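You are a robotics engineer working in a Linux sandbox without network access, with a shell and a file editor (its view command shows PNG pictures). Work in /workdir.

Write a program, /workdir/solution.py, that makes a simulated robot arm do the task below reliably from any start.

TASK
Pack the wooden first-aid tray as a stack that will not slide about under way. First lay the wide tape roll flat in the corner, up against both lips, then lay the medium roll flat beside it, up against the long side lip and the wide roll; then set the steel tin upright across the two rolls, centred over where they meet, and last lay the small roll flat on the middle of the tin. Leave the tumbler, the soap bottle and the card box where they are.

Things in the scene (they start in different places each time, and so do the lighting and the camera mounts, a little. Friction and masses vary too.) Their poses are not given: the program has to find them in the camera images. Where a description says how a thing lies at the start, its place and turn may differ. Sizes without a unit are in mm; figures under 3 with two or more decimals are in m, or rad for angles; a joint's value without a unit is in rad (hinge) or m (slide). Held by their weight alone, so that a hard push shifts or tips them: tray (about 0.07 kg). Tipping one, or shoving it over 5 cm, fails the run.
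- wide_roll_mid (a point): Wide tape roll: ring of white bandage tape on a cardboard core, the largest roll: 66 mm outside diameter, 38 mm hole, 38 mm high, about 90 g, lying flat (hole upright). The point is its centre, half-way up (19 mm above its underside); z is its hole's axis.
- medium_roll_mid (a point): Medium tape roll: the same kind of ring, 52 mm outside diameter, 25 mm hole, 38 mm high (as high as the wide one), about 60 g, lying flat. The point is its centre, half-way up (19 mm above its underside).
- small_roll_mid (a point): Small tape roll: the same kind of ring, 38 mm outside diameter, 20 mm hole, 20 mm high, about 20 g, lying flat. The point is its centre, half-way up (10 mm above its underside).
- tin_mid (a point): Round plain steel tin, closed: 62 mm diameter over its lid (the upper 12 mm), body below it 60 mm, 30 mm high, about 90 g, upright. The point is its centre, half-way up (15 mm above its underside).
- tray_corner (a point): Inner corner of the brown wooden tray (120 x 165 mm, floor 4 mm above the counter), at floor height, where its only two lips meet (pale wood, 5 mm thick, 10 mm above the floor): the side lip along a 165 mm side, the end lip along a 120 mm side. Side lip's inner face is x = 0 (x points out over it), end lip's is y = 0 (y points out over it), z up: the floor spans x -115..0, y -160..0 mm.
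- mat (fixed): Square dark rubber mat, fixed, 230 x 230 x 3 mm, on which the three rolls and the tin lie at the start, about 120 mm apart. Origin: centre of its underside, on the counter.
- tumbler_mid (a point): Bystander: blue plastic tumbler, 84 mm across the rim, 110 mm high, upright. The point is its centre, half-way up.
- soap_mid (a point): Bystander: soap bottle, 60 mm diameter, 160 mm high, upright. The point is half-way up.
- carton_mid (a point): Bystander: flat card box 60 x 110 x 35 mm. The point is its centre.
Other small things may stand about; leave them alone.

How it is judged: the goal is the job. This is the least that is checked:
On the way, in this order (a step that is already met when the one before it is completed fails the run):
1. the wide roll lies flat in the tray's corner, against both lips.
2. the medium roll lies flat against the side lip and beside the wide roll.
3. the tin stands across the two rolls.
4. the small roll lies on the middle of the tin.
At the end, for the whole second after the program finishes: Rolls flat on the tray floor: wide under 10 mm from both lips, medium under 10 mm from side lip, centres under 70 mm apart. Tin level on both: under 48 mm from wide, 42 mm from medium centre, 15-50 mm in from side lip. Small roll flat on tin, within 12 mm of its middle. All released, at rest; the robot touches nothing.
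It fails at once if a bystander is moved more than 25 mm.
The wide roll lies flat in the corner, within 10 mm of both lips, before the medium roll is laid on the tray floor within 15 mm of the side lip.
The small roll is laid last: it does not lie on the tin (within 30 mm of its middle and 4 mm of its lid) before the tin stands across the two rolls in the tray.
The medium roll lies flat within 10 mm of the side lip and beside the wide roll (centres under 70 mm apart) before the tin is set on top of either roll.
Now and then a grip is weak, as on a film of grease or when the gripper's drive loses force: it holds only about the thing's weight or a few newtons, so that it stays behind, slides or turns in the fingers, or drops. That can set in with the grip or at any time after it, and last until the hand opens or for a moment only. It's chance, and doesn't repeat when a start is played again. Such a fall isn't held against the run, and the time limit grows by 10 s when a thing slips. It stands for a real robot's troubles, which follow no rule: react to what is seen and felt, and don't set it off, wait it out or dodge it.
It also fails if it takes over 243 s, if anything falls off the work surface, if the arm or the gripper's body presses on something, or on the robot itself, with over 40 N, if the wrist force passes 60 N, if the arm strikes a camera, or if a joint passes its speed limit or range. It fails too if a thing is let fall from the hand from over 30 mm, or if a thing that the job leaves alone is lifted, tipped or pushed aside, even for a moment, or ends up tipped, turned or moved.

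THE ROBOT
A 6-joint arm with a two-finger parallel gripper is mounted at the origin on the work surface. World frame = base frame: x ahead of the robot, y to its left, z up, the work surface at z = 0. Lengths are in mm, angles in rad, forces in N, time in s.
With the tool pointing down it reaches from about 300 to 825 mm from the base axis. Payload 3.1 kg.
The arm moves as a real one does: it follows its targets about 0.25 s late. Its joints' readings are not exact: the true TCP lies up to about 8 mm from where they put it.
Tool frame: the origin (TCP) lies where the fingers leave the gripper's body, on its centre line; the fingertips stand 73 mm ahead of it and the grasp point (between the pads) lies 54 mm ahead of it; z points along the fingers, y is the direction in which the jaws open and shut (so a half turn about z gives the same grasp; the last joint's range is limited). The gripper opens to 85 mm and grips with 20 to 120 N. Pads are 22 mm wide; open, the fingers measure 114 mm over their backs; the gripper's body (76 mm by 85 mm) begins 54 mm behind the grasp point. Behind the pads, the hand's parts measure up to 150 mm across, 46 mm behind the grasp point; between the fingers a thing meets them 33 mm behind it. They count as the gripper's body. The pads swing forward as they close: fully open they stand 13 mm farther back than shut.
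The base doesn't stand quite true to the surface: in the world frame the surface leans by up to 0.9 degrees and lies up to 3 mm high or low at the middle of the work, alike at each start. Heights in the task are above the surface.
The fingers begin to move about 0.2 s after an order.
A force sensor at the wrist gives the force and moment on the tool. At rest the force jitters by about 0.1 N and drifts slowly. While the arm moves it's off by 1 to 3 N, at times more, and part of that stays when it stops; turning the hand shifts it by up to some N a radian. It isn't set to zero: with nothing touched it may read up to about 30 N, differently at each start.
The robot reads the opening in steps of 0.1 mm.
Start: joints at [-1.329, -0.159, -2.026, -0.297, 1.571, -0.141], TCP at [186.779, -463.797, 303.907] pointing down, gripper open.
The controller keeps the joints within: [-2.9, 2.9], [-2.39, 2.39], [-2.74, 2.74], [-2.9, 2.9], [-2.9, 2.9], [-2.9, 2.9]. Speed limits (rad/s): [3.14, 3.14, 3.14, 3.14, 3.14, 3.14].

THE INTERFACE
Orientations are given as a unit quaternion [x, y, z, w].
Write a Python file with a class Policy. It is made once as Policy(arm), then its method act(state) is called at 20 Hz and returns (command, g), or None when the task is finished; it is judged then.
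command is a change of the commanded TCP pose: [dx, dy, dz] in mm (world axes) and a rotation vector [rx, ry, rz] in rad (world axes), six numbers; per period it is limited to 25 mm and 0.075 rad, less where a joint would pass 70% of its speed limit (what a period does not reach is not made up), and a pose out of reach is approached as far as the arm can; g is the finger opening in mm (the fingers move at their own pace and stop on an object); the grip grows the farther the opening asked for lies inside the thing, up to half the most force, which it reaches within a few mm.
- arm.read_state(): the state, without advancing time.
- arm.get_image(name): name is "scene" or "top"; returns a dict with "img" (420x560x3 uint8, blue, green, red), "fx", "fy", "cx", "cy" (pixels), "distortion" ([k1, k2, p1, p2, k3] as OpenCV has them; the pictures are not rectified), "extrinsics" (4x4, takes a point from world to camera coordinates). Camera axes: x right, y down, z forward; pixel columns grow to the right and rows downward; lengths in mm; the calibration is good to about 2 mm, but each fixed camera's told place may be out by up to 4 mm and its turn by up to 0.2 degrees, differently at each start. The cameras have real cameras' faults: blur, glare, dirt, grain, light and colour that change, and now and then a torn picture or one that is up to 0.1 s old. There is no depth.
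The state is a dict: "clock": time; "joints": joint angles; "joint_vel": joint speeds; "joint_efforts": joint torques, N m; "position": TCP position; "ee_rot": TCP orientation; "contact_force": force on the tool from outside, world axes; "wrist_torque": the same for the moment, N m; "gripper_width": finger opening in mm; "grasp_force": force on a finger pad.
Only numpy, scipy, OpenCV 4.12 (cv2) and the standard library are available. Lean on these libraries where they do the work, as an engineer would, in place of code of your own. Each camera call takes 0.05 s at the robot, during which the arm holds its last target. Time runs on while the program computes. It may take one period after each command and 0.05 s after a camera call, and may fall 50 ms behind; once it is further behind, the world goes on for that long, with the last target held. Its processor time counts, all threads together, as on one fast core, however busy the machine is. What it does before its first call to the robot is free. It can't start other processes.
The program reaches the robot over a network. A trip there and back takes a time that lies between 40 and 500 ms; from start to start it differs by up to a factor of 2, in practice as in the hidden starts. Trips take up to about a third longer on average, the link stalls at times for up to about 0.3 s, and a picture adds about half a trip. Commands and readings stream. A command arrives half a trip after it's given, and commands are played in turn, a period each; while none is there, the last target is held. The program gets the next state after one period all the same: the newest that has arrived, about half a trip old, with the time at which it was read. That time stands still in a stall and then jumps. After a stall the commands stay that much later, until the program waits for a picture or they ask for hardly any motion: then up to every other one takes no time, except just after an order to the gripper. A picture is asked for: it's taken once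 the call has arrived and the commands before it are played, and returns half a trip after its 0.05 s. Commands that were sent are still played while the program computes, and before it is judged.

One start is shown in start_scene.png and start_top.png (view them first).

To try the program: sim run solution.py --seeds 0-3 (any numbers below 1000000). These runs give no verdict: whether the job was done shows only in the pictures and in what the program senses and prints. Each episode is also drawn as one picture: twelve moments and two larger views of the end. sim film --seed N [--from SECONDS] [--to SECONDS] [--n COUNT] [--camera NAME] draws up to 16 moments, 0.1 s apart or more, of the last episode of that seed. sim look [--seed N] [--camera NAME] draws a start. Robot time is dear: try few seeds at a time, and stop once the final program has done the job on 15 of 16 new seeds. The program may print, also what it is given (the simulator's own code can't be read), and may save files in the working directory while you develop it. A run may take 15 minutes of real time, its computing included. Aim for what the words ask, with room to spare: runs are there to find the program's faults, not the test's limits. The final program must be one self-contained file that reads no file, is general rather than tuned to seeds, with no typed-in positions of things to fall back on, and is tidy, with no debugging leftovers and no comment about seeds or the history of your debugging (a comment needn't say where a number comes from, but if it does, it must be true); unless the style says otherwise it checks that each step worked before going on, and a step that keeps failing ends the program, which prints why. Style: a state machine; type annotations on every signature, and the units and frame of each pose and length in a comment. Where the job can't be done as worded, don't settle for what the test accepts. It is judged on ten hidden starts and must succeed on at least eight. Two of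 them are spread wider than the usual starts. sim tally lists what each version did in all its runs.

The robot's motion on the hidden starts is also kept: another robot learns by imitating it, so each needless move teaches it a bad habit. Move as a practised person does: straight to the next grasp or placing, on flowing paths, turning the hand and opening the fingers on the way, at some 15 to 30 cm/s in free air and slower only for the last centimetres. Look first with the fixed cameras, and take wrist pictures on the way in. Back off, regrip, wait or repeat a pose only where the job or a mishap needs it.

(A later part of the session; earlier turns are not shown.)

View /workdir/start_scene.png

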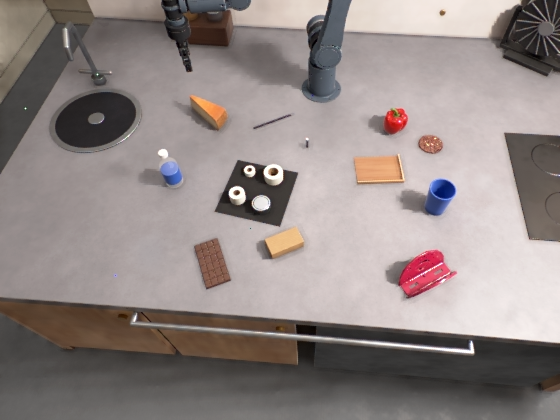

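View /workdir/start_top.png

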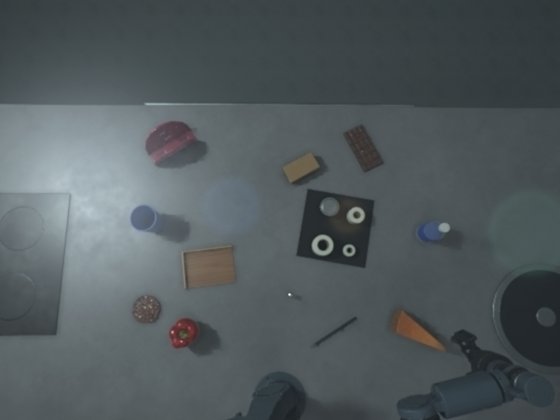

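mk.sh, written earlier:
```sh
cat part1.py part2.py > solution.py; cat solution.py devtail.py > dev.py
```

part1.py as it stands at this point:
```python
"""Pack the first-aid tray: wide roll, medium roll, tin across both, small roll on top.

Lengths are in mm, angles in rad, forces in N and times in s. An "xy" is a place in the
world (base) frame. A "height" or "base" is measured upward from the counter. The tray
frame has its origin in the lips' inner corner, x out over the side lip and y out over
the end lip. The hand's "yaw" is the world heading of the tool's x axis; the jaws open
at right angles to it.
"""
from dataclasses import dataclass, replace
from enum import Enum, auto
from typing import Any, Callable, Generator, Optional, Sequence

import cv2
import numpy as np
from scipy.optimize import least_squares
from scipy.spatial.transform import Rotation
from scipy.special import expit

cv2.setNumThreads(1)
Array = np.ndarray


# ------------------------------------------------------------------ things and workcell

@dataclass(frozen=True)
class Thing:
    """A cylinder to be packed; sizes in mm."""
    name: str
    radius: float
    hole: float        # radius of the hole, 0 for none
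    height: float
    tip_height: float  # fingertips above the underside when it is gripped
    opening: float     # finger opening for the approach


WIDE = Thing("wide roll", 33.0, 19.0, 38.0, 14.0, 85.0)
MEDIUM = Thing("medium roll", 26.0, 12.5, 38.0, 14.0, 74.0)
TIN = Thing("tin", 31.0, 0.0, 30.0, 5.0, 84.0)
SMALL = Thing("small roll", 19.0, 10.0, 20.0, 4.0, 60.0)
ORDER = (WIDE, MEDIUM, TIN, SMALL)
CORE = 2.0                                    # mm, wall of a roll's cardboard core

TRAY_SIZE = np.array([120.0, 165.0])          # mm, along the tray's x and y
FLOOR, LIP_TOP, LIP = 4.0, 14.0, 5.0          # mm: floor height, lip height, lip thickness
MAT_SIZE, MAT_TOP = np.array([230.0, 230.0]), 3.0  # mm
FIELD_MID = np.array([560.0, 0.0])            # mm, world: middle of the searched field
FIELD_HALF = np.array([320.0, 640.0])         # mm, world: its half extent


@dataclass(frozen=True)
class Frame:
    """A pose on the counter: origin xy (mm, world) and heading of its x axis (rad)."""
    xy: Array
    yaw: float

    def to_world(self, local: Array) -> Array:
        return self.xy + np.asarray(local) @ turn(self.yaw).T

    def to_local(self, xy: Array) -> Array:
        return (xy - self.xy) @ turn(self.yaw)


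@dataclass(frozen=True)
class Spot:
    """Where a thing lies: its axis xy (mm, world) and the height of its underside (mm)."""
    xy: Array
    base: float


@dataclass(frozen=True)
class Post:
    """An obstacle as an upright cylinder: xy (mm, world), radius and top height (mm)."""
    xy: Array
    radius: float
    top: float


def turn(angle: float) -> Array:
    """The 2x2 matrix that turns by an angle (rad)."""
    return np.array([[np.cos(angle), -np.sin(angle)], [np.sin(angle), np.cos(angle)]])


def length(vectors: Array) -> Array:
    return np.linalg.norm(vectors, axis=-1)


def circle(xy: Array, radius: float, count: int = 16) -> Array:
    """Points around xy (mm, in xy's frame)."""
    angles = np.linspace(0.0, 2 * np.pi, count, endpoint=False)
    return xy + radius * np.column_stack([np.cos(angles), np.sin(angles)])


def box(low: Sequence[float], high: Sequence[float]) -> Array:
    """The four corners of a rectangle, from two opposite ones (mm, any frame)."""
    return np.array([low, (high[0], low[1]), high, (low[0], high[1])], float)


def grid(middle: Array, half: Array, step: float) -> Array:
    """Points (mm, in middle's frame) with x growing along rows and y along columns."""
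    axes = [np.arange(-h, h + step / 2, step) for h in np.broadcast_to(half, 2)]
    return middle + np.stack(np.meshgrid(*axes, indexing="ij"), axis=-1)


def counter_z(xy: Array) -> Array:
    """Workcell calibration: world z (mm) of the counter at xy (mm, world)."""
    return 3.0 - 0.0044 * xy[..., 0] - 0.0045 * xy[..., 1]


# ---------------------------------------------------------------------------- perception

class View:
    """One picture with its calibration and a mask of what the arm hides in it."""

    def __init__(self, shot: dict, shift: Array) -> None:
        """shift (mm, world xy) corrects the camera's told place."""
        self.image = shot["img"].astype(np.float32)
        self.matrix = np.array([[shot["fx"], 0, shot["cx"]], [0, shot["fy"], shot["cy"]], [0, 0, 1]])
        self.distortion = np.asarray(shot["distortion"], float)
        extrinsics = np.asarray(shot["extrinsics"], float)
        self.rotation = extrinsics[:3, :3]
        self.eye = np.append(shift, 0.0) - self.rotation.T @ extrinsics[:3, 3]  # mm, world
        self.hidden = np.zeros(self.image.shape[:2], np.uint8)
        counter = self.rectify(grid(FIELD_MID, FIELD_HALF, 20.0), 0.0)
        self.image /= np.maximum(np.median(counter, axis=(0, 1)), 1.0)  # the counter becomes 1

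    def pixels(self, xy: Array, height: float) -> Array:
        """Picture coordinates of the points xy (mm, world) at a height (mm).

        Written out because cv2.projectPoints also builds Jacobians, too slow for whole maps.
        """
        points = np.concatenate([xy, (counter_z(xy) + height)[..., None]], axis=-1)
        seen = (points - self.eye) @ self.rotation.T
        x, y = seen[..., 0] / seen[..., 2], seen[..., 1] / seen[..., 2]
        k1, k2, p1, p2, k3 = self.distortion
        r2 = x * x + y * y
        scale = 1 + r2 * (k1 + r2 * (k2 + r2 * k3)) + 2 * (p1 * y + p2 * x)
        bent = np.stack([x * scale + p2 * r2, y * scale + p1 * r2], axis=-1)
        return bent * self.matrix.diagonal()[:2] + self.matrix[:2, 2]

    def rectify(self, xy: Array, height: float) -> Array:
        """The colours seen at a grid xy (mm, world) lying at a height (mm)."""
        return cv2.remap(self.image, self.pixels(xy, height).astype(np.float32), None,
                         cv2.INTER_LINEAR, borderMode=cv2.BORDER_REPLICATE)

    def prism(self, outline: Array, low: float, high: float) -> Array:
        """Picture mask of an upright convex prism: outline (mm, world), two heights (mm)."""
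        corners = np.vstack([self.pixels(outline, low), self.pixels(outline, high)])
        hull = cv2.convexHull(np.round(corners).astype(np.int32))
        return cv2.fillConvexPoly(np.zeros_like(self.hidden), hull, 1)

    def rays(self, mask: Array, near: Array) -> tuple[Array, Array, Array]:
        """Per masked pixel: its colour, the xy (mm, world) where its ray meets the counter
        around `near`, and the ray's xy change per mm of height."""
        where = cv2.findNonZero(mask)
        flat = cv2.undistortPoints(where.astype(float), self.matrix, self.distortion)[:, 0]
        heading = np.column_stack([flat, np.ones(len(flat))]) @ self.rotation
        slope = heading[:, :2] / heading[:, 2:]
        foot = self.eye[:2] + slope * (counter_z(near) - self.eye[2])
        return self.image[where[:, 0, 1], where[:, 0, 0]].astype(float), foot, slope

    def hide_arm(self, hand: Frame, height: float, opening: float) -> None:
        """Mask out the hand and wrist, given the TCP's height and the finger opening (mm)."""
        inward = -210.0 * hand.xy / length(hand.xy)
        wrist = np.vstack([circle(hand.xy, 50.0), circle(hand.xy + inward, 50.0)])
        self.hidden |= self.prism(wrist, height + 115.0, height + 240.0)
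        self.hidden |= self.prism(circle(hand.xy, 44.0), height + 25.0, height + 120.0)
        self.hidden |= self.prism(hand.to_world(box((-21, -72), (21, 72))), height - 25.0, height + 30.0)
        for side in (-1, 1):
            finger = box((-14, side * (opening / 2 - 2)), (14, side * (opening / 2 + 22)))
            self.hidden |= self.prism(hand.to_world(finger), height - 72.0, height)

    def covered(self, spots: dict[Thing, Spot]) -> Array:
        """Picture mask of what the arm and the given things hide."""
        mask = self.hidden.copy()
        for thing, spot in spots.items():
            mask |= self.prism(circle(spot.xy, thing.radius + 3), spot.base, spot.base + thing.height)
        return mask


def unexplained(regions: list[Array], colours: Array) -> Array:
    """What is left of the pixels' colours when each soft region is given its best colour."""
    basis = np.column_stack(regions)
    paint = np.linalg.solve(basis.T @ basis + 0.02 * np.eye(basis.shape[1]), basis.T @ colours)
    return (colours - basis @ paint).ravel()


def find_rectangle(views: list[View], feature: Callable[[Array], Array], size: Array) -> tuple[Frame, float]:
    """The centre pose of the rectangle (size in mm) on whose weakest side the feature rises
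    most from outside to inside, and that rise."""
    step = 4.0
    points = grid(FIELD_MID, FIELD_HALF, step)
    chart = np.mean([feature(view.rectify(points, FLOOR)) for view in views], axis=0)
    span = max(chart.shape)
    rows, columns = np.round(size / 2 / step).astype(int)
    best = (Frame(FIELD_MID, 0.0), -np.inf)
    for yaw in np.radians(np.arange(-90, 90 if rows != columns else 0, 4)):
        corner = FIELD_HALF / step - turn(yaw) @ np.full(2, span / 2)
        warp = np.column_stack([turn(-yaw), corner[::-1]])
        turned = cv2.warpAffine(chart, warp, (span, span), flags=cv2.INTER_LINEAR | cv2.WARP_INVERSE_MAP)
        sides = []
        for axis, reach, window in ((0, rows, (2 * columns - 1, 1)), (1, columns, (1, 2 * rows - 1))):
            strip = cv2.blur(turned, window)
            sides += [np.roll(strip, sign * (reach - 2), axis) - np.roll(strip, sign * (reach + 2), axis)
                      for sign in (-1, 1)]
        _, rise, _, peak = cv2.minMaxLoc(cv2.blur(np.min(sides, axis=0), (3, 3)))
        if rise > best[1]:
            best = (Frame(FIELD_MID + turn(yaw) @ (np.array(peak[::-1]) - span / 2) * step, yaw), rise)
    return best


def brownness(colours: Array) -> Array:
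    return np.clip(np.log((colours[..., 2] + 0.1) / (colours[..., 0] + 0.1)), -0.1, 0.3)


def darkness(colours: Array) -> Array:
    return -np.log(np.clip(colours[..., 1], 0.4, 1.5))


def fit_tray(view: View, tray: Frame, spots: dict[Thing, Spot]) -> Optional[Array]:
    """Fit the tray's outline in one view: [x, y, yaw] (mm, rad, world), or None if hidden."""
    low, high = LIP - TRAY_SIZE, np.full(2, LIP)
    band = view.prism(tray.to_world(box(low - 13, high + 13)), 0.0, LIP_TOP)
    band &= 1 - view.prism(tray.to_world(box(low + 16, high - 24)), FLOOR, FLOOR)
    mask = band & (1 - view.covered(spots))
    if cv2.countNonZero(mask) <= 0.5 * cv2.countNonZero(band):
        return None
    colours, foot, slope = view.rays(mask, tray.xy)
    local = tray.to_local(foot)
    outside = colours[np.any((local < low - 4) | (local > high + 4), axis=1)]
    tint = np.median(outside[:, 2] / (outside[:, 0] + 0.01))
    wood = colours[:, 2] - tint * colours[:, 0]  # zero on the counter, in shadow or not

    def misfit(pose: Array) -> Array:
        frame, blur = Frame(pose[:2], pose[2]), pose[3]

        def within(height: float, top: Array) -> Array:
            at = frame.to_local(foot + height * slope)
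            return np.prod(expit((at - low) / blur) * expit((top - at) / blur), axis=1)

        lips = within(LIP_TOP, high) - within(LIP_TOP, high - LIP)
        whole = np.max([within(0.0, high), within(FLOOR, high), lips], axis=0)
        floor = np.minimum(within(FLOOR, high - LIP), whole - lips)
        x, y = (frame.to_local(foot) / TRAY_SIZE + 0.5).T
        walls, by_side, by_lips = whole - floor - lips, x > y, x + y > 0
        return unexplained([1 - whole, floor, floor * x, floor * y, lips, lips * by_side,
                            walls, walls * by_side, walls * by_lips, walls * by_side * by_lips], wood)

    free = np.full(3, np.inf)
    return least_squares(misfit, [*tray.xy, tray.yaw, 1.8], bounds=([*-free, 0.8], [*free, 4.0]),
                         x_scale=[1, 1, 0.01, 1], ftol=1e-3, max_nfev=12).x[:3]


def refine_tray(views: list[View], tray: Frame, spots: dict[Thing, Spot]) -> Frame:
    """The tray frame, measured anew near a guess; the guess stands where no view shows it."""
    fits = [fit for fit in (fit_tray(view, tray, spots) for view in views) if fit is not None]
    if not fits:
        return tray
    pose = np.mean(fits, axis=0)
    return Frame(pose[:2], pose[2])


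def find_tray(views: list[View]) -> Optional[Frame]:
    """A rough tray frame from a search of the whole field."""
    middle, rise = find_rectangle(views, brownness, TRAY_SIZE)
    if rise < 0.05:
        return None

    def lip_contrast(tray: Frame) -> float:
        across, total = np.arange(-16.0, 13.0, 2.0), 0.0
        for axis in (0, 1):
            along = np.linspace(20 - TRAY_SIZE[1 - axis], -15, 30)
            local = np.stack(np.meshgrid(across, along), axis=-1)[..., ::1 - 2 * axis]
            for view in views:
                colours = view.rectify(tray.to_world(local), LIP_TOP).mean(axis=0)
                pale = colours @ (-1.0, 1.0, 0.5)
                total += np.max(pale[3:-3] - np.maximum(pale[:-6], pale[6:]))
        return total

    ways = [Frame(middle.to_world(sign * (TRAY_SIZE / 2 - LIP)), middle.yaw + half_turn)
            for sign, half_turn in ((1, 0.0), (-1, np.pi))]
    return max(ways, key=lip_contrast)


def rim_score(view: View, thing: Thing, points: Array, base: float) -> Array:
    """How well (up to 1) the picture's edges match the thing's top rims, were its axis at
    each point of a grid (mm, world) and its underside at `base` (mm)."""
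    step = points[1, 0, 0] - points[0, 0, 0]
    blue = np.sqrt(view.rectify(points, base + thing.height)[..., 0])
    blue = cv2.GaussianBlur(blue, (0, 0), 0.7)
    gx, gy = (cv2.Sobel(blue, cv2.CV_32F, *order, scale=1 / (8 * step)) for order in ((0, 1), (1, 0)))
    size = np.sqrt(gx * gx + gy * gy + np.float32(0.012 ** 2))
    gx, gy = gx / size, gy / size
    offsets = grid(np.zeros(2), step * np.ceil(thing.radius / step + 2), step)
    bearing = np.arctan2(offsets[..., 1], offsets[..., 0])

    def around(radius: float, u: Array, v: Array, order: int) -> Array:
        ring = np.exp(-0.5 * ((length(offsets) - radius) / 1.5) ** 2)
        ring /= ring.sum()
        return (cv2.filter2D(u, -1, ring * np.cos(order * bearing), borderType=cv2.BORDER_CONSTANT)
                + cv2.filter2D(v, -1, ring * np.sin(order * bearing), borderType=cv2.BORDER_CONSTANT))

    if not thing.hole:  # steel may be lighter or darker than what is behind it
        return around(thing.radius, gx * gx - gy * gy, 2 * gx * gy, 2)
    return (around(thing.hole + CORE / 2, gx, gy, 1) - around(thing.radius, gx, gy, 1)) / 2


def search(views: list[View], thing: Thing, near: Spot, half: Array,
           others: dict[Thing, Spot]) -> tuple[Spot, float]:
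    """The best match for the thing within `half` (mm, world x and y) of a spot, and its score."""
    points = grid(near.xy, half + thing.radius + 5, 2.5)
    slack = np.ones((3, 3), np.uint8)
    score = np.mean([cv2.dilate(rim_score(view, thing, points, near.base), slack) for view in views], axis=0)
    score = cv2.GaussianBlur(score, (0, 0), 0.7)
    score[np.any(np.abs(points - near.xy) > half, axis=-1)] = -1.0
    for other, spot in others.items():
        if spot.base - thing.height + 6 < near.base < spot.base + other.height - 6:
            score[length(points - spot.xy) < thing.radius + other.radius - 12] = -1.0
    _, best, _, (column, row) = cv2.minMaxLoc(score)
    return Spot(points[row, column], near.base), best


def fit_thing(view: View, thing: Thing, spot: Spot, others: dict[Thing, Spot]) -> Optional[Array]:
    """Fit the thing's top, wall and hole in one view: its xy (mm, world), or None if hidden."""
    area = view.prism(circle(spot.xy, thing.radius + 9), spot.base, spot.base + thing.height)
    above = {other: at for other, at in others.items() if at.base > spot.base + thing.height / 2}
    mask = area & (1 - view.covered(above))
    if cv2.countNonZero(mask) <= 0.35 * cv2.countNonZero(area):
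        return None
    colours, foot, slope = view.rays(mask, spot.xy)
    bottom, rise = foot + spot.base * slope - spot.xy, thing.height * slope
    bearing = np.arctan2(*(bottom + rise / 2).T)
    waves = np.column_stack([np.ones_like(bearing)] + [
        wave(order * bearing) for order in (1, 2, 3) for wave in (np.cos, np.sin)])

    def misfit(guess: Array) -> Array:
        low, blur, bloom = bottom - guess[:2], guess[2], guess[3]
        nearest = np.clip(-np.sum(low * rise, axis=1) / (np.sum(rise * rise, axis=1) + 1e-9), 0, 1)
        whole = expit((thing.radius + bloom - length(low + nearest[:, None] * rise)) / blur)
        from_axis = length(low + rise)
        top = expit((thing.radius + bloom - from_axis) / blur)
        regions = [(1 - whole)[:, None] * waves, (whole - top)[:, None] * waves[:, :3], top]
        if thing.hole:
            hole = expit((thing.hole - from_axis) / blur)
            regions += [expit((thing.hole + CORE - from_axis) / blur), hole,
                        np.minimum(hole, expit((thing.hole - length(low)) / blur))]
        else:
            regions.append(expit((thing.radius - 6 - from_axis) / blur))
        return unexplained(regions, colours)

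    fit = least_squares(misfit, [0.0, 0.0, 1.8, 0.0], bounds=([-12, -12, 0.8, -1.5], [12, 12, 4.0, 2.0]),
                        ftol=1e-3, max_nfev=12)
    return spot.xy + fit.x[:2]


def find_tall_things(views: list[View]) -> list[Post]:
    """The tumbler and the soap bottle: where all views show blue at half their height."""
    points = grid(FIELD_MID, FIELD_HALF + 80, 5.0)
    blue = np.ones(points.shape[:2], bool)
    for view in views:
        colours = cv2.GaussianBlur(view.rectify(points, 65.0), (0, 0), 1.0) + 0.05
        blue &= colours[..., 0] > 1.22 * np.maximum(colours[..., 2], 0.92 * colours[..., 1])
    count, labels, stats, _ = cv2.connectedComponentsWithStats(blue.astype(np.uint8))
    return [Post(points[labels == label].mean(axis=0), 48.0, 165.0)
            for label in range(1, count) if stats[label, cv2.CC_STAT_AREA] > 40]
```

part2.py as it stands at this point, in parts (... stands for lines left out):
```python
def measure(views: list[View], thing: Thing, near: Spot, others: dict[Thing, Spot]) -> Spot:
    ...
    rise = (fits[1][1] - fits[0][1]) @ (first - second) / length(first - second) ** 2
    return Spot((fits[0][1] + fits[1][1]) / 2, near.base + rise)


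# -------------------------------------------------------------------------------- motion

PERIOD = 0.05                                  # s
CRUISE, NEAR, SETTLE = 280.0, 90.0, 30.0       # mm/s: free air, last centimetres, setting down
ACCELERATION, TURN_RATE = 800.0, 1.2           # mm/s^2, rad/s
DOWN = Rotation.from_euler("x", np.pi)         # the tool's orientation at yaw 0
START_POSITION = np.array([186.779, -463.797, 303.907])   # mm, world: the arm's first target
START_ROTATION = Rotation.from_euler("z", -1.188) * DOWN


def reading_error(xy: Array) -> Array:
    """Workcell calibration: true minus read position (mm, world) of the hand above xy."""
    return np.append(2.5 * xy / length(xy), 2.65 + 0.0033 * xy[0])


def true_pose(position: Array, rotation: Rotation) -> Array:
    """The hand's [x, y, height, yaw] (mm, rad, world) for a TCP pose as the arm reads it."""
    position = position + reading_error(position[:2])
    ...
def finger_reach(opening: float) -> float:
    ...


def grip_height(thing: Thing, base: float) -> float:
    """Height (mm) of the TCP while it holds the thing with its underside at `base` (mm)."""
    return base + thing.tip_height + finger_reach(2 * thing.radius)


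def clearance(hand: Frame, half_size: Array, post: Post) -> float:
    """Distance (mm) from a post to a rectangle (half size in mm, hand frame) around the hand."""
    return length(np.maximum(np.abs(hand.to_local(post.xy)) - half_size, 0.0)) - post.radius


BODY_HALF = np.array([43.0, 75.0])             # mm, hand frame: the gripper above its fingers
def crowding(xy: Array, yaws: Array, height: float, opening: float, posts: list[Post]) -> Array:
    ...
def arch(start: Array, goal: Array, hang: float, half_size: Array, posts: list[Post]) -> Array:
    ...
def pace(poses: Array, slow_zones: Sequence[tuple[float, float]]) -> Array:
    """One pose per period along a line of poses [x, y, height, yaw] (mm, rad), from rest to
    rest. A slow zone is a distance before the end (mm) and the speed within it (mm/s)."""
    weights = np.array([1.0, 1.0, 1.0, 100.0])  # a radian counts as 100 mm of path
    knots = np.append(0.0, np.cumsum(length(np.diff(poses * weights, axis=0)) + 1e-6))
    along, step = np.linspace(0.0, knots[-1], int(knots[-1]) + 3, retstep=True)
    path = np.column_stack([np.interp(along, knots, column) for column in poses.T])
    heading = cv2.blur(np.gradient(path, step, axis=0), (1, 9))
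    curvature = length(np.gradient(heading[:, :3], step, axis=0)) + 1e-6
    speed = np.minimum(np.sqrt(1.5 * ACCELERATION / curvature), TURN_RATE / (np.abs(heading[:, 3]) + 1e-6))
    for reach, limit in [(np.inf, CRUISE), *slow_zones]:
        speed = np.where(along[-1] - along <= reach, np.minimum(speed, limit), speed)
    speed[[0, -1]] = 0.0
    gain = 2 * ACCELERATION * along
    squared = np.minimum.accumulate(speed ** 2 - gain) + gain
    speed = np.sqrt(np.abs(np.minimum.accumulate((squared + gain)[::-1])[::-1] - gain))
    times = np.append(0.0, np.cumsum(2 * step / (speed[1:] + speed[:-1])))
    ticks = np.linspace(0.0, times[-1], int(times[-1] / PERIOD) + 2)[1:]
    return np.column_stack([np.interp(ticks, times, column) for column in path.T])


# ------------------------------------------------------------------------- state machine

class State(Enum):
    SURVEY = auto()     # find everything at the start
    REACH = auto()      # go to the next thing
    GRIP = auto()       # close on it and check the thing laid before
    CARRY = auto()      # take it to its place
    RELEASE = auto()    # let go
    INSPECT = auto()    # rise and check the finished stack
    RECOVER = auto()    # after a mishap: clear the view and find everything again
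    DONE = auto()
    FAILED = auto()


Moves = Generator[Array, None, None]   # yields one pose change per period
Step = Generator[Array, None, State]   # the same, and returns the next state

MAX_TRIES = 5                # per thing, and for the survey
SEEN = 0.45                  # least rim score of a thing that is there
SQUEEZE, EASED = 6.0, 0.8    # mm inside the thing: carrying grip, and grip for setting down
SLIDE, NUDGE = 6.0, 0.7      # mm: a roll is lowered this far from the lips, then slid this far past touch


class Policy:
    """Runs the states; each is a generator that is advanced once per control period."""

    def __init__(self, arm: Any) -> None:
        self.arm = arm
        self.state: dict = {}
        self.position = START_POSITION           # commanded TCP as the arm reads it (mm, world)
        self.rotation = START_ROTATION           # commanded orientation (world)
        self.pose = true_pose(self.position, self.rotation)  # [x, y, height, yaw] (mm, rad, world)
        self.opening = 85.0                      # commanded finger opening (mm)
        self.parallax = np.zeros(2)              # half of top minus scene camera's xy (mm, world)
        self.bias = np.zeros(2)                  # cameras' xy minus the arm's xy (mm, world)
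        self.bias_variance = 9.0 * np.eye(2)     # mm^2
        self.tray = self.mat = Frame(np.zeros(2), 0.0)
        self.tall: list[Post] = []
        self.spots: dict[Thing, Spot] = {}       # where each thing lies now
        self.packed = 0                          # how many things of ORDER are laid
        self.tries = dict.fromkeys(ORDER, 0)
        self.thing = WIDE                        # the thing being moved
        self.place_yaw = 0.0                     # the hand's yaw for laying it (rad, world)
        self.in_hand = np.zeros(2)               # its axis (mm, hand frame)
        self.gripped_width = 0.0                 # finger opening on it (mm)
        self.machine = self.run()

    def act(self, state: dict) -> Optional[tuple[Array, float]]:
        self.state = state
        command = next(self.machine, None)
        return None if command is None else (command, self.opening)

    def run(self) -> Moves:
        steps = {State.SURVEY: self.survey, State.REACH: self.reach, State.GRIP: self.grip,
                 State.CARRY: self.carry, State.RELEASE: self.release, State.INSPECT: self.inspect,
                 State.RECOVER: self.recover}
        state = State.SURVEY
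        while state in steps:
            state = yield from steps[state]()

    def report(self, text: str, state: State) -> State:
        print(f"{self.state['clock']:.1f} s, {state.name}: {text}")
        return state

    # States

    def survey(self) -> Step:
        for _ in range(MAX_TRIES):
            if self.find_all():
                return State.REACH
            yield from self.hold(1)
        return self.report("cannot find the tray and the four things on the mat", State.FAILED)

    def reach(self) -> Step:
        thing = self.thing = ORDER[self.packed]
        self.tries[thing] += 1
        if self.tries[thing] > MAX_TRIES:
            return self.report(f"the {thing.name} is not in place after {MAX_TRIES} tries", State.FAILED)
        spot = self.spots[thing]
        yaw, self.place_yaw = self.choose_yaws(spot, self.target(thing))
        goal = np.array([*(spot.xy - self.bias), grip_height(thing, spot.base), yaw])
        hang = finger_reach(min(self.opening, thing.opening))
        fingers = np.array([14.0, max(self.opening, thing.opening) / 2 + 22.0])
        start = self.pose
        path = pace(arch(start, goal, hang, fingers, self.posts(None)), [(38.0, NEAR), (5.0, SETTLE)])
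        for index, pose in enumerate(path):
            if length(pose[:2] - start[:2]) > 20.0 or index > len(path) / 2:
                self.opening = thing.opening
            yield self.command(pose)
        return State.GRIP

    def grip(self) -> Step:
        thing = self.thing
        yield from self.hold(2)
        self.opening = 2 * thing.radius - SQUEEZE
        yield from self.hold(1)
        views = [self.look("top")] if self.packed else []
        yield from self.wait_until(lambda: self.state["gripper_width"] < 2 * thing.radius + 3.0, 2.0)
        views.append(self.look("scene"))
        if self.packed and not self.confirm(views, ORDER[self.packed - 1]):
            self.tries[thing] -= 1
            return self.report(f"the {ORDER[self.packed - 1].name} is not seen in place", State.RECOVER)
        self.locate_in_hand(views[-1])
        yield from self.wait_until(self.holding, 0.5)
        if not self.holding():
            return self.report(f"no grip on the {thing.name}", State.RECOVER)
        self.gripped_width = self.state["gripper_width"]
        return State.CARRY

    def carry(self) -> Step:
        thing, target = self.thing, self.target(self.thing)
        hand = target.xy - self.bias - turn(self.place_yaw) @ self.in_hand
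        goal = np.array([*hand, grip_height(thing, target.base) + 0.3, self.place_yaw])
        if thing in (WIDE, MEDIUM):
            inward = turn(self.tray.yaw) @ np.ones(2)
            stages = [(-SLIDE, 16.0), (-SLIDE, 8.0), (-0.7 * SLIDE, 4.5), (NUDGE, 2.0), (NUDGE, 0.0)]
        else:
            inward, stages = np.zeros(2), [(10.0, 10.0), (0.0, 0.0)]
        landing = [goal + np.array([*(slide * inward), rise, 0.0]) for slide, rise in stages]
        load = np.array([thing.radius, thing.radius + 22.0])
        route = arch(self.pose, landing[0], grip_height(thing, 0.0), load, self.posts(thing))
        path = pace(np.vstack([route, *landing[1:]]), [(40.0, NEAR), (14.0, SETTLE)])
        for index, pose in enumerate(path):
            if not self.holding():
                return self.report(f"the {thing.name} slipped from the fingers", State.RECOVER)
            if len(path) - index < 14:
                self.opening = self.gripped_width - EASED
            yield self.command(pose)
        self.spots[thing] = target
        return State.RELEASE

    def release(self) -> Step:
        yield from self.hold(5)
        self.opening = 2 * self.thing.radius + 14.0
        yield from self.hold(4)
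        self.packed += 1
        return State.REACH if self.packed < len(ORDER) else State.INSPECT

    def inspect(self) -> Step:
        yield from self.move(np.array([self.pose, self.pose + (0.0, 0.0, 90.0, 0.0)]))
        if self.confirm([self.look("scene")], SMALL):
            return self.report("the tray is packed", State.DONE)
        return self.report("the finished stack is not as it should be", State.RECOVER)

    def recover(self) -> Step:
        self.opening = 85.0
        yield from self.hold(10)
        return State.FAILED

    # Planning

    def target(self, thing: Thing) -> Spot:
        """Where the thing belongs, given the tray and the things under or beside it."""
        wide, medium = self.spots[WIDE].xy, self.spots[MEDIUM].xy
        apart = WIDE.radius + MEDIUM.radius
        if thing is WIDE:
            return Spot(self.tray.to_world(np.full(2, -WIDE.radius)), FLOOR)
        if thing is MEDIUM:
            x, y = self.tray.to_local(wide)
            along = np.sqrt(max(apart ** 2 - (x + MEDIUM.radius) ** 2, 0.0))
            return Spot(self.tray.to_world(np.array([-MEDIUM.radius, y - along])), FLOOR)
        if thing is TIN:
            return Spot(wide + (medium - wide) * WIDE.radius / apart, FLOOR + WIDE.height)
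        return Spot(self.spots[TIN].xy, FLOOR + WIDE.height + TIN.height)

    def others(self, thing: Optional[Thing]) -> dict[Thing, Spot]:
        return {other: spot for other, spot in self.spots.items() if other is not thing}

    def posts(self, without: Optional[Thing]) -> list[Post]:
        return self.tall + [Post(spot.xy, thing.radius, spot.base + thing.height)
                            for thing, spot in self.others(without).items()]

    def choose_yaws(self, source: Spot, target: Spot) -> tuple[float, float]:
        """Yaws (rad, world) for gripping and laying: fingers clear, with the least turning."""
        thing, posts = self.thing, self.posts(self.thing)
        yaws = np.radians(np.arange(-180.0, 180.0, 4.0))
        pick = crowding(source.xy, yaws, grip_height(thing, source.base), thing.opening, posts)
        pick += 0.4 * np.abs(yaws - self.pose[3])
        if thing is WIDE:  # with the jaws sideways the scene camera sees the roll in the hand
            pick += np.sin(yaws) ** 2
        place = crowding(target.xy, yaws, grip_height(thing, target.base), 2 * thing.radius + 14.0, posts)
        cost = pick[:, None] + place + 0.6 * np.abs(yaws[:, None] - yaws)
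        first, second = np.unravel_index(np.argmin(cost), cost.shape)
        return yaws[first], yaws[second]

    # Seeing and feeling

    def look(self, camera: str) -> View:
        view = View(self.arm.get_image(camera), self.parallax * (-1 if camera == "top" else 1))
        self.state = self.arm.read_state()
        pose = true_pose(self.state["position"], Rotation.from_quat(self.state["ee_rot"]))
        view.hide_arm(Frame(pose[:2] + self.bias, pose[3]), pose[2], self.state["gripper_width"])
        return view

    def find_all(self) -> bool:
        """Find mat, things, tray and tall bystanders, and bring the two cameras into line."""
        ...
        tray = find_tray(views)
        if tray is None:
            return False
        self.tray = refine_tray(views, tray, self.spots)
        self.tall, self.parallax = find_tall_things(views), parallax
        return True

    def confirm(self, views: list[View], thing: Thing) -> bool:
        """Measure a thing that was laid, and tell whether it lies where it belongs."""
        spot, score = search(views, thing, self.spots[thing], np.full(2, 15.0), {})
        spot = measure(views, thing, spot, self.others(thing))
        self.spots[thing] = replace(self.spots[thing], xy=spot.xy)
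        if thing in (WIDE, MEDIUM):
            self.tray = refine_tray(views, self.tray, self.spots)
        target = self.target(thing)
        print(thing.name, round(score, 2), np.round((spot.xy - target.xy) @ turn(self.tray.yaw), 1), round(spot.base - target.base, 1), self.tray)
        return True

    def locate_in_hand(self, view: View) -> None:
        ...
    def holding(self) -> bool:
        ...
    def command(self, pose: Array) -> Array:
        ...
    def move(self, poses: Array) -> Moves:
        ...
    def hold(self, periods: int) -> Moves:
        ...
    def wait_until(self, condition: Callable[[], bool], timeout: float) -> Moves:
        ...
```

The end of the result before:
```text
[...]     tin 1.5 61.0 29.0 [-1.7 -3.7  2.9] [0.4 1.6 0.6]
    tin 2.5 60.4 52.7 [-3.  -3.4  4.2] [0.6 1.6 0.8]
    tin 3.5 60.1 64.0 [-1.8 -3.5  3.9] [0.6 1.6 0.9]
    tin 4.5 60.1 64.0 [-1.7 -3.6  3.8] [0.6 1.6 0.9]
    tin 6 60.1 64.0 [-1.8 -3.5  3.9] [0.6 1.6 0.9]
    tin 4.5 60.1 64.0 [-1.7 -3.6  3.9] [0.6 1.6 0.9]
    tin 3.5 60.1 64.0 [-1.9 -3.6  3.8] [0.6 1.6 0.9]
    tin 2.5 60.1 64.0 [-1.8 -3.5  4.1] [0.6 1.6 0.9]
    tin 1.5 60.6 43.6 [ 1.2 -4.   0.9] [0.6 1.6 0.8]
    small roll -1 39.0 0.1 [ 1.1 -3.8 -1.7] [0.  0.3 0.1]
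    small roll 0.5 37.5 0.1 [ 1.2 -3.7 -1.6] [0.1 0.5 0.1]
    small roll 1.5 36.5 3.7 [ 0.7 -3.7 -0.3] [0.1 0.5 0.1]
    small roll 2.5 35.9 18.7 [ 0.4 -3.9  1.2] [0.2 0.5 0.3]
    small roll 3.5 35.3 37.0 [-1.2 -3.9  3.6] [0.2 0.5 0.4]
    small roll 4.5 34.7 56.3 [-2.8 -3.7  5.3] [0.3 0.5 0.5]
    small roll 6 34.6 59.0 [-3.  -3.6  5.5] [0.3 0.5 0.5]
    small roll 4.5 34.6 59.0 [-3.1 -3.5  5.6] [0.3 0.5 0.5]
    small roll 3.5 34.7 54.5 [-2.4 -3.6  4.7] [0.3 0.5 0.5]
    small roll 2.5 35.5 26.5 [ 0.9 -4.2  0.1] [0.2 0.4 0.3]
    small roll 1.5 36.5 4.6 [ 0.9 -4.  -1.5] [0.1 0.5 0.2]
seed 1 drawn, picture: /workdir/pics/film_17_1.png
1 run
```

```bash
cd /workdir; python3 - <<'E'
s=open('part1.py').read()
s=s.replace("""    opening: float     # finger opening for the approach
""","""    opening: float     # finger opening for the approach
    closing: float     # finger opening that grips it with about 40 N
""")
for a,b in(("14.0, 85.0","63.5"),("14.0, 74.0","49.3"),("5.0, 84.0","59.8"),("4.0, 60.0","34.5")):s=s.replace(a+")",a+", "+b+")")
s=s.replace("<= 0.35 * cv2","<= 0.2 * cv2")
s=s.replace("""    score = np.mean([cv2.dilate(rim_score(view, thing, points, near.base), slack) for view in views], axis=0)
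    score = cv2.GaussianBlur(score, (0, 0), 0.7)
""","""    scores = [cv2.dilate(rim_score(view, thing, points, near.base), slack) for view in views]
    window = (int(0.7 * thing.radius) | 1,) * 2
    weights = np.array([cv2.blur(view.visible(points, near.base + thing.height), window) ** 4 for view in views])
    score = cv2.GaussianBlur(np.sum(weights * scores, axis=0) / np.maximum(weights.sum(axis=0), 0.5), (0, 0), 0.7)
""")
s=s.replace('''    def prism(''','''    def visible(self, xy: Array, height: float) -> Array:
        """1 where the arm leaves a grid xy (mm, world) at a height (mm) in view, else 0."""
        return 1.0 - cv2.remap(self.hidden, self.pixels(xy, height).astype(np.float32), None, cv2.INTER_NEAREST)

    def prism(''',1)
open('part1.py','w').write(s)

s=open('part2.py').read()
def sub(a,b,new):
    global s
    i=s.index(a);j=s.index(b,i);s=s[:i]+new+s[j:]
sub("def clearance","def pace",'''def finger_size(opening: float) -> Array:
    """Half size (mm, hand frame) of a rectangle around both fingers at an opening (mm)."""
    return np.array([14.0, opening / 2 + 22.0])


def clearance(xy: Array, yaws: Array, half_size: Array, post: Post) -> Array:
    """Distance (mm) from a post to a rectangle (half size in mm) around the hand, for each
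    of the hand's places xy (mm, world) and yaws (rad)."""
    local = ((post.xy - xy) @ (1.0, 1.0j)) * np.exp(-1j * yaws)
    beyond = np.abs(np.column_stack([local.real, local.imag])) - half_size
    return length(np.maximum(beyond, 0.0)) - post.radius


def crowding(thing: Thing, spot: Spot, yaws: Array, opening: float, posts: list[Post]) -> Array:
    """A cost per yaw (rad) for coming close to posts or to the last joint's limit, with the
    hand around the thing at an opening (mm)."""
    cost = 1e3 * (np.abs(np.arctan2(spot.xy[1], spot.xy[0]) - yaws) > 2.55)
    tips = spot.base + thing.tip_height
    room = np.full(len(yaws), 25.0)
    for post in posts:
        if post.top > tips - 2.0:
            half = BODY_HALF if post.top > tips + 42.0 else finger_size(opening)
            room = np.minimum(room, clearance(spot.xy, yaws, half, post))
    return cost + ((25.0 - room) / 10.0) ** 2


def arch(start: Array, goal: Array, hang: float, half_size: Array, posts: list[Post]) -> Array:
    """Poses [x, y, height, yaw] (mm, rad, world) up from `start`, across and down to `goal`.

    The lowest part of hand and load hangs `hang` mm below the TCP and has the given half
    size (mm, hand frame). Posts in the way are passed over.
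    """
    distance = length(goal[:2] - start[:2])
    share = 0.5 - 0.5 * np.cos(np.linspace(0.0, np.pi, 120))
    poses = start + np.outer(share, goal - start)
    poses[:, 3] = start[3] + (goal[3] - start[3]) * (share + share ** 2 * (3 - 2 * share)) / 2
    radius = length(poses[:, :2])
    bulge = max(min(INNER_RADIUS, radius[0], radius[-1]) - radius.min(), 0.0)
    poses[:, :2] *= (1 + bulge * np.sin(np.pi * share) / radius)[:, None]
    bend = min(80.0, distance / 2) + 1e-6
    leave, enter, travel = 0.0, goal[2] + 8.0, hang + min(CLUTTER_HEIGHT, distance)
    for post in posts:
        half = BODY_HALF if post.top > 100.0 else half_size
        close = distance * share[clearance(poses[:, :2], poses[:, 3], half, post) < 15.0]
        if len(close):
            over = post.top + hang + 12.0
            travel = max(travel, over + 8.0)
            leave = max(leave, over) if close[0] < bend else leave
            enter = max(enter, over) if close[-1] > distance - bend else enter
    travel = max(travel, enter + bend / 5)
    if start[2] > travel:  # high enough already: glide down
        leave = travel
        poses[:, 2] = travel + (start[2] - travel) * (1 - share)
    else:
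        leave = max(leave, start[2] + 8.0)
        poses[:, 2] = travel = max(travel, leave + bend / 5)
    for low, covered in ((leave, share * distance), (enter, (1 - share) * distance)):
        poses[:, 2] -= (travel - low) * (1 - np.sqrt(1 - np.maximum(1 - covered / bend, 0.0) ** 2))
    return np.vstack([start, poses, goal])


''')
s=s.replace('''-1.188) * DOWN
''','''-1.188) * DOWN
BODY_HALF = np.array([43.0, 75.0])             # mm, hand frame: the gripper above its fingers
INNER_RADIUS = 380.0                           # mm from the base axis that paths stay outside
CLUTTER_HEIGHT = 60.0                          # mm kept free under a travelling hand or load
''')
s=s.replace("280.0, 90.0, 30.0","280.0, 90.0, 40.0")
sub("MAX_TRIES = 5","class Policy",'''MAX_TRIES = 6                # per thing, and for each search
SEEN = 0.4                   # least rim score of a thing where it is expected
FOUND = 0.55                 # least rim score of a thing that could be anywhere
SLIDE, NUDGE = 6.0, 1.2      # mm: a roll comes down this far from the lips, and is slid this far past touch
FIRM, EASED = 12.0, 8.0      # N on a pad: least grip to lift with, and the grip for setting down
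BUMP = 18.0                  # N upward on the tool that ends a descent
TOLERANCE = {WIDE: 5.0, MEDIUM: 5.0, TIN: 7.0, SMALL: 6.0}  # mm from its place, along either tray axis


''')
sub("        self.packed = 0 ","        self.machine",'''        self.homes: dict[Thing, Spot] = {}       # where each lay at the start
        self.packed = 0                          # how many things of ORDER are laid
        self.unchecked: Optional[Thing] = None   # laid, but not yet seen in place
        self.tries = dict.fromkeys(ORDER, 0)
        self.thing = WIDE                        # the thing being moved
        self.place_yaw = 0.0                     # the hand's yaw for laying it (rad, world)
        self.in_hand = np.zeros(2)               # its axis (mm, hand frame)
''')
sub("    def reach(","    # Planning",'''    def reach(self) -> Step:
        thing = self.thing = self.next_thing()
        self.tries[thing] += 1
        if self.tries[thing] > MAX_TRIES:
            return self.report(f"the {thing.name} is not in place after {MAX_TRIES} tries", State.FAILED)
        spot, start, calm = self.spots[thing], self.pose, self.upward_force()
        yaw, self.place_yaw = self.choose_yaws(spot, self.destination())
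        goal = np.array([*(spot.xy - self.bias), grip_height(thing, spot.base), yaw])
        narrow, wide = sorted((self.opening, thing.opening))
        route = arch(start, goal, finger_reach(narrow), finger_size(wide), self.posts(None))
        for pose in pace(route, [(38.0, NEAR), (6.0, SETTLE)]):
            if self.upward_force() > calm + BUMP + 10.0:
                return self.report(f"the hand met something on its way to the {thing.name}", State.RECOVER)
            if length(pose[:2] - start[:2]) >= min(20.0, length(pose[:2] - goal[:2])):
                self.opening = thing.opening
            yield self.command(pose)
        return State.GRIP

    def grip(self) -> Step:
        """The pictures are taken while the fingers close, when the arm stands still anyway."""
        thing, laid = self.thing, self.unchecked
        yield from self.hold(3)
        self.opening = thing.closing
        yield from self.hold(1)
        views = [self.look("top")] if laid else []
        if thing in (WIDE, MEDIUM):
            yield from self.wait_until(lambda: self.state["gripper_width"] < thing.opening - 3.0, 2.0)
            yield from self.hold(2)
        if laid or thing in (WIDE, MEDIUM):
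            views.append(self.look("scene"))
        self.unchecked = None
        if laid and not self.confirm(views, laid):
            return self.report(f"the {laid.name} is not seen in place", State.RECOVER)
        self.locate_in_hand(views)
        yield from self.wait_until(self.firm_grip, 0.4 if views else 1.6)
        if not self.firm_grip() and not self.empty_hand():
            self.report(f"weak grip on the {thing.name}, gripping anew", State.GRIP)
            self.opening = thing.opening
            yield from self.wait_until(lambda: self.state["gripper_width"] > 2 * thing.radius + 3.0, 2.0)
            self.opening = thing.closing
            yield from self.wait_until(self.firm_grip, 2.0)
        if not self.firm_grip():
            return self.report(f"no firm grip on the {thing.name}", State.RECOVER)
        return State.CARRY

    def carry(self) -> Step:
        thing, place, calm = self.thing, self.destination(), self.upward_force()
        hand = place.xy - self.bias - turn(self.place_yaw) @ self.in_hand
        goal = np.array([*hand, grip_height(thing, place.base) + 0.3, self.place_yaw])
        gate = thing.height - thing.tip_height + 3.0  # mm up: the fingers still clear a dropped thing
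        if thing in (WIDE, MEDIUM) and thing is ORDER[self.packed]:
            stages = [(-SLIDE, gate), (-SLIDE, 8.0), (-0.7 * SLIDE, 4.5), (NUDGE, 2.5), (NUDGE, 0.0)]
        else:
            stages = [(0.0, gate), (0.0, 0.0)]
        to_corner = turn(self.tray.yaw) @ np.ones(2)
        landing = [goal + np.array([*(slide * to_corner), rise, 0.0]) for slide, rise in stages]
        load = np.array([thing.radius, thing.radius + 22.0])
        route = arch(self.pose, landing[0], grip_height(thing, 0.0), load, self.posts(thing))
        path = pace(np.vstack([route, *landing[1:]]), [(gate + 25.0, NEAR), (gate + 12.0, SETTLE)])
        gate_index = np.flatnonzero(path[:, 2] > landing[0][2])[-1] + 1
        strongest, weak = 0.0, False
        for index, pose in enumerate(path):
            strongest = max(strongest, self.state["grasp_force"])
            weak |= self.state["grasp_force"] < 0.6 * strongest
            if index == gate_index and weak:  # let the readings catch up before going lower
                yield from self.wait_until(lambda: length(self.state["position"] - self.position) < 3.0, 1.5)
            if self.empty_hand():
                return self.report(f"the {thing.name} slipped from the fingers", State.RECOVER)
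            if self.upward_force() > calm + BUMP:
                return self.report(f"the {thing.name} met something early", State.RECOVER)
            if index == gate_index:  # a light grip gives way if the thing touches down early
                self.opening += max(strongest - EASED, 0.0) / GRIP_STIFFNESS
            yield self.command(pose)
        self.spots[thing] = place
        return State.RELEASE

    def release(self) -> Step:
        yield from self.hold(4)
        self.opening = 2 * self.thing.radius + RELEASE_GAP
        yield from self.hold(3)
        if self.thing is ORDER[self.packed]:
            self.packed, self.unchecked = self.packed + 1, self.thing
        return State.REACH if self.packed < len(ORDER) else State.INSPECT

    def inspect(self) -> Step:
        yield from self.move(np.array([self.pose, self.pose + (0.0, 0.0, 110.0, 0.0)]))
        yield from self.hold(5)
        if self.confirm([self.look("scene")], SMALL):
            return self.report("the tray is packed", State.DONE)
        return self.report("the finished stack is not seen as it should be", State.RECOVER)

    def recover(self) -> Step:
        """Let go and look; the arm draws back only if it hides something."""
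        self.opening, self.unchecked = self.thing.opening, None
        ahead = min(self.state["position"][2] - self.position[2], 40.0)  # mm of descent still to come
        for _ in range(3):
            yield self.command(self.pose + (0.0, 0.0, max(ahead, 0.0) / 3, 0.0))
        bearing = np.arctan2(self.pose[1], self.pose[0])
        for attempt in range(MAX_TRIES):
            if attempt % 2:
                aside = bearing - np.copysign(0.35 * (attempt - 1), bearing)
                park = np.array([*(turn(aside) @ (INNER_RADIUS, 0.0)), 210.0, self.pose[3]])
                park[3] = np.clip(park[3], aside - 2.5, aside + 2.5)
                yield from self.move(arch(self.pose, park, 73.0, finger_size(85.0), self.posts(None)))
            yield from self.hold(6)
            missing = self.find_again(attempt)
            if missing is None:
                self.packed = next((i for i, thing in enumerate(ORDER) if not self.in_place(thing)), len(ORDER))
                return State.REACH if self.packed < len(ORDER) else (yield from self.finish())
        return self.report(f"cannot find the {missing.name} lying flat within reach", State.FAILED)

    def finish(self) -> Step:
        clear = grip_height(SMALL, self.spots[SMALL].base) + 50.0
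        if self.pose[2] < clear:
            yield from self.move(np.array([self.pose, [*self.pose[:2], clear + 10.0, self.pose[3]]]))
        return self.report("the tray is packed", State.DONE)

''')
sub("    def others(","    def others(",'''    def in_place(self, thing: Thing) -> bool:
        spot, target = self.spots[thing], self.target(thing)
        error = (spot.xy - target.xy) @ turn(self.tray.yaw)
        return np.abs(error).max() < TOLERANCE[thing] and abs(spot.base - target.base) < 2.0

    def next_thing(self) -> Thing:
        """The next thing in order, unless after a mishap a later one is in its way."""
        due = ORDER[self.packed]
        for thing in ORDER[:self.packed:-1]:
            spot, touching = self.spots[thing], thing.radius + due.radius
            over_it = spot.base > LIP_TOP and length(spot.xy - self.spots[due].xy) < touching + 15.0
            if over_it or length(spot.xy - self.target(due).xy) < touching + SLIDE:
                return thing
        return due

    def destination(self) -> Spot:
        """Where the thing being moved goes: its place in the stack, or back to the mat."""
        return self.target(self.thing) if self.thing is ORDER[self.packed] else self.homes[self.thing]

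    def ground(self, xy: Array) -> float:
        """Height (mm) of the tray floor, mat or counter at xy (mm, world)."""
        if np.all(np.abs(self.tray.to_local(xy) + TRAY_SIZE / 2 - LIP) < TRAY_SIZE / 2):
            return FLOOR
        return MAT_TOP if np.all(np.abs(self.mat.to_local(xy)) < MAT_SIZE / 2) else 0.0

''')
sub("        return self.tall + [Post","    def choose_yaws",'''        lips = np.vstack([np.linspace((2.5, -157.5), (2.5, 2.5), 14), np.linspace((-112.5, 2.5), (2.5, 2.5), 10)])
        return (self.tall + [Post(xy, LIP / 2, LIP_TOP) for xy in self.tray.to_world(lips)]
                + [Post(spot.xy, thing.radius, spot.base + thing.height)
                   for thing, spot in self.others(without).items()])

''')
s=s.replace("crowding(source.xy, yaws, grip_height(thing, source.base), ","crowding(thing, source, yaws, ").replace("crowding(target.xy, yaws, grip_height(thing, target.base), 2 * thing.radius + 14.0","crowding(thing, target, yaws, 2 * thing.radius + RELEASE_GAP")
s=s.replace("BUMP = 18.0 ","GRIP_STIFFNESS = 22.0        # N on a pad per mm of opening asked for\nRELEASE_GAP = 14.0           # mm that the fingers open beyond a thing to let it go\nBUMP = 18.0 ")
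sub("    def confirm(","    # Moving",'''    def find_again(self, attempt: int) -> Optional[Thing]:
        """Measure the tray and all things anew; returns a thing that was not found, if any."""
        views = [self.look("top"), self.look("scene")]
        found: dict[Thing, Spot] = {}
        for thing in sorted(ORDER, key=lambda thing: thing is self.thing):
            last = self.spots[thing]
            spot, score = search(views, thing, last, np.full(2, 15.0), found)
            if thing is not self.thing and self.loaded(thing) and score < FOUND:
                found[thing] = last
                continue
            if score < FOUND + 0.1:
                options = [search(views, thing, Spot(FIELD_MID, MAT_TOP), FIELD_HALF - 60.0, found)]
                options += [search(views, thing, Spot(at.xy, at.base + under.height), np.full(2, 45.0), found)
                            for under, at in found.items()]
                other, other_score = max(options, key=lambda option: option[1])
                if other_score > max(FOUND, score + 0.1):
                    spot = other
                elif score < (SEEN if attempt else FOUND):
                    return thing
            xy = measure(views, thing, spot, found).xy
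            print('again', thing.name, round(score, 2), np.round(xy - last.xy, 1), spot.base)
            found[thing] = Spot(xy, spot.base if spot.base > LIP_TOP else self.ground(xy))
        self.spots = found
        for _ in range(2):
            self.tray = refine_tray(views, self.tray, found)
        return None

    def loaded(self, thing: Thing) -> bool:
        """Whether another thing was last known to lie on this one."""
        spot = self.spots[thing]
        return any(at.base > spot.base + LIP_TOP and length(at.xy - spot.xy) < thing.radius + other.radius
                   for other, at in self.others(thing).items())

    def confirm(self, views: list[View], thing: Thing) -> bool:
        """Measure a thing that was laid, and tell whether it lies where it belongs."""
        spot, score = search(views, thing, self.spots[thing], np.full(2, 15.0), {})
        if score < SEEN:
            print('unseen', thing.name, score)
            return False
        spot = measure(views, thing, spot, self.others(thing))
        self.spots[thing] = replace(self.spots[thing], xy=spot.xy)
        if thing in (WIDE, MEDIUM):
            old = self.tray
            self.tray = refine_tray(views, self.tray, self.spots)
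            print('  tray moved', np.round(old.to_local(self.tray.xy), 1), round(57 * (self.tray.yaw - old.yaw), 1))
        target = self.target(thing)
        print(thing.name, round(score, 2), np.round((spot.xy - target.xy) @ turn(self.tray.yaw), 1), round(spot.base - target.base, 1))
        return self.in_place(thing) and (thing is not MEDIUM or self.in_place(WIDE))

    def locate_in_hand(self, views: list[View]) -> None:
        """The jaws centre a roll along their line, which shows the cameras' bias along it;
        what is left over, across the pads, is the thing's offset in the hand."""
        hand, spot = Frame(self.pose[:2], self.pose[3]), self.spots[self.thing]
        jaws = turn(hand.yaw)[:, 1]
        xy = fit_thing(views[-1], self.thing, spot, {}) if self.thing in (WIDE, MEDIUM) else None
        if xy is not None and length(xy - spot.xy) < 10.0:
            print('  inhand', round(hand.yaw, 2), np.round(hand.to_local(xy), 1), np.round(hand.to_local(spot.xy), 1))
            noise = 0.5 + 3.0 * jaws[0] ** 2  # mm^2; a finger in front hides more of the roll
            gain = self.bias_variance @ jaws / (jaws @ self.bias_variance @ jaws + noise)
            self.bias = self.bias + gain * ((xy - hand.xy - self.bias) @ jaws)
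            self.bias_variance = self.bias_variance - np.outer(gain, jaws @ self.bias_variance)
        self.in_hand = hand.to_local(spot.xy - self.bias) * (1.0, 0.0)

    def firm_grip(self) -> bool:
        return self.state["grasp_force"] > FIRM and self.state["gripper_width"] < 2 * self.thing.radius + 4.0

    def empty_hand(self) -> bool:
        return self.state["grasp_force"] < 0.6 and abs(self.state["gripper_width"] - self.thing.closing) < 0.25

    def upward_force(self) -> float:
        return self.state["contact_force"][2]

''')
open('part2.py','w').write(s)
E
sh mk.sh; sim run dev.py --seeds 0-3
```

```text
seed 0: ran (58.61 s, 0.78 s of it while the program computed)
  peaks (forces smoothed over 0.04 s; joint_speed as a share of its limit): {'wrist_N': 13.67, 'joint_speed': 0.29}
  printed:
    ID 92383
      inhand -0.21 [-0.2 -0.7] [0. 0.]
      tray moved [1.4 1.3] -0.0
    wide roll 0.92 [ 0.8 -5.5] -1.4
    14.9 s, RECOVER: the wide roll is not seen in place
    again wide roll 0.92 [0.1 0.1] 4.0
    again tin 0.76 [0.5 2.3] 3.0
    again small roll 0.81 [ 0.1 -0. ] 3.0
    again wide roll 0.92 [-0.1  0. ] 4.0
    again tin 0.77 [0.1 0.3] 3.0
    again small roll 0.85 [-0.  0.] 3.0
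    again medium roll 0.89 [ 4.8 -1.8] 3.0
      inhand 0.21 [ 1.3 -3.8] [-0.3 -0.6]
    25.6 s, GRIP: weak grip on the wide roll, gripping anew
      tray moved [ 8.  -1.7] -2.7
    wide roll 0.94 [-4.7 -0.5] -1.7
      inhand 1.19 [ 0.1 -7.1] [-0.5 -4.6]
      tray moved [ 0.4 -0.9] -0.6
    medium roll 0.9 [-4.2 -2.4] -1.8
    42.7 s, GRIP: weak grip on the tin, gripping anew
    tin 0.54 [-1.5 -5.6] -0.1
    small roll 0.86 [-4.2 -2.1] 0.0
    56.9 s, DONE: the tray is packed
seed 1: ran (46.94 s, 0.85 s of it while the program computed)
  peaks (forces smoothed over 0.04 s; joint_speed as a share of its limit): {'wrist_N': 11.48, 'joint_speed': 0.37}
  printed:
    ID 94371
      inhand -0.49 [-0.7 -0.9] [0. 0.]
      tray moved [3.1 1.5] 0.1
    wide roll 0.9 [-0.2 -5.3] -0.6
    13.2 s, RECOVER: the wide roll is not seen in place
    again wide roll 0.89 [ 0. -0.] 4.0
    again tin 0.9 [-0.2  0.4] 3.0
    again small roll 0.87 [-0.   0.1] 3.0
    again wide roll 0.89 [ 0. -0.] 4.0
    again tin 0.93 [0. 0.] 3.0
    again small roll 0.86 [0. 0.] 3.0
    again medium roll 0.94 [ 0.4 -0.5] 3.0
      inhand -0.21 [ 0.1 -2.3] [-0.2 -0.8]
      tray moved [ 0.9 -0.7] -0.3
    wide roll 0.89 [ 0.1 -2.2] -0.7
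      inhand -0.28 [ 1.9 -1.9] [ 1.3 -1.8]
      tray moved [2.7 0.3] 0.7
    medium roll 0.9 [-0.6 -2.6] -0.5
    tin 0.48 [-1.2 -1.8] -9.6
    small roll 0.73 [ 1.8 -1.2] 0.0
    45.5 s, DONE: the tray is packed
seed 2: ran (37.78 s, 0.46 s of it while the program computed)
  peaks (forces smoothed over 0.04 s; joint_speed as a share of its limit): {'wrist_N': 16.73, 'joint_speed': 0.31}
  printed:
    ID 25457
      inhand -0.07 [ 0.2 -1.8] [0. 0.]
      tray moved [1.9 1. ] -0.4
    wide roll 0.92 [-2.7 -2.7] -1.8
      inhand 1.26 [ 0.6 -0.4] [-1.6 -0.4]
      tray moved [ 0.9 -0. ] 0.1
    medium roll 0.9 [-4.1 -1.1] -2.2
    tin 0.49 [-3.4  6.4] -4.7
    small roll 0.81 [-2.1 -1.8] 0.0
    36.3 s, DONE: the tray is packed
seed 3: ran (46.91 s, 0.7 s of it while the program computed)
  peaks (forces smoothed over 0.04 s; joint_speed as a share of its limit): {'wrist_N': 11.44, 'joint_speed': 0.33}
  printed:
    ID 42422
      inhand 0.0 [-0.1 -3.9] [0. 0.]
      tray moved [6.6 0.7] -1.2
    wide roll 0.86 [-0.3 -4.9] -1.0
      inhand -1.26 [ 3.5 -2.3] [ 3.5 -1.2]
      tray moved [1.8 2.4] 1.8
    medium roll 0.85 [-0.4 -1.8] -0.7
    22.9 s, RECOVER: the medium roll is not seen in place
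    again wide roll 0.83 [2.1 2.1] 4.0
    again medium roll 0.86 [0. 0.] 4.0
    again small roll 0.87 [-0.   0.1] 3.0
    again wide roll 0.83 [2.2 2.1] 4.0
    again medium roll 0.86 [0. 0.] 4.0
    again small roll 0.87 [-0.1  0. ] 3.0
    again tin 0.9 [ 0.1 -0.3] 3.0
    tin 0.4 [ 0.8 -6.1] 13.4
    small roll 0.77 [ 5.  -1.9] 0.0
    45.4 s, DONE: the tray is packed
seed 0 drawn, picture: /workdir/pics/film_21_0.png
seed 1 drawn, picture: /workdir/pics/film_21_1.png
seed 2 drawn, picture: /workdir/pics/film_21_2.png
seed 3 drawn, picture: /workdir/pics/film_21_3.png
4 run
```

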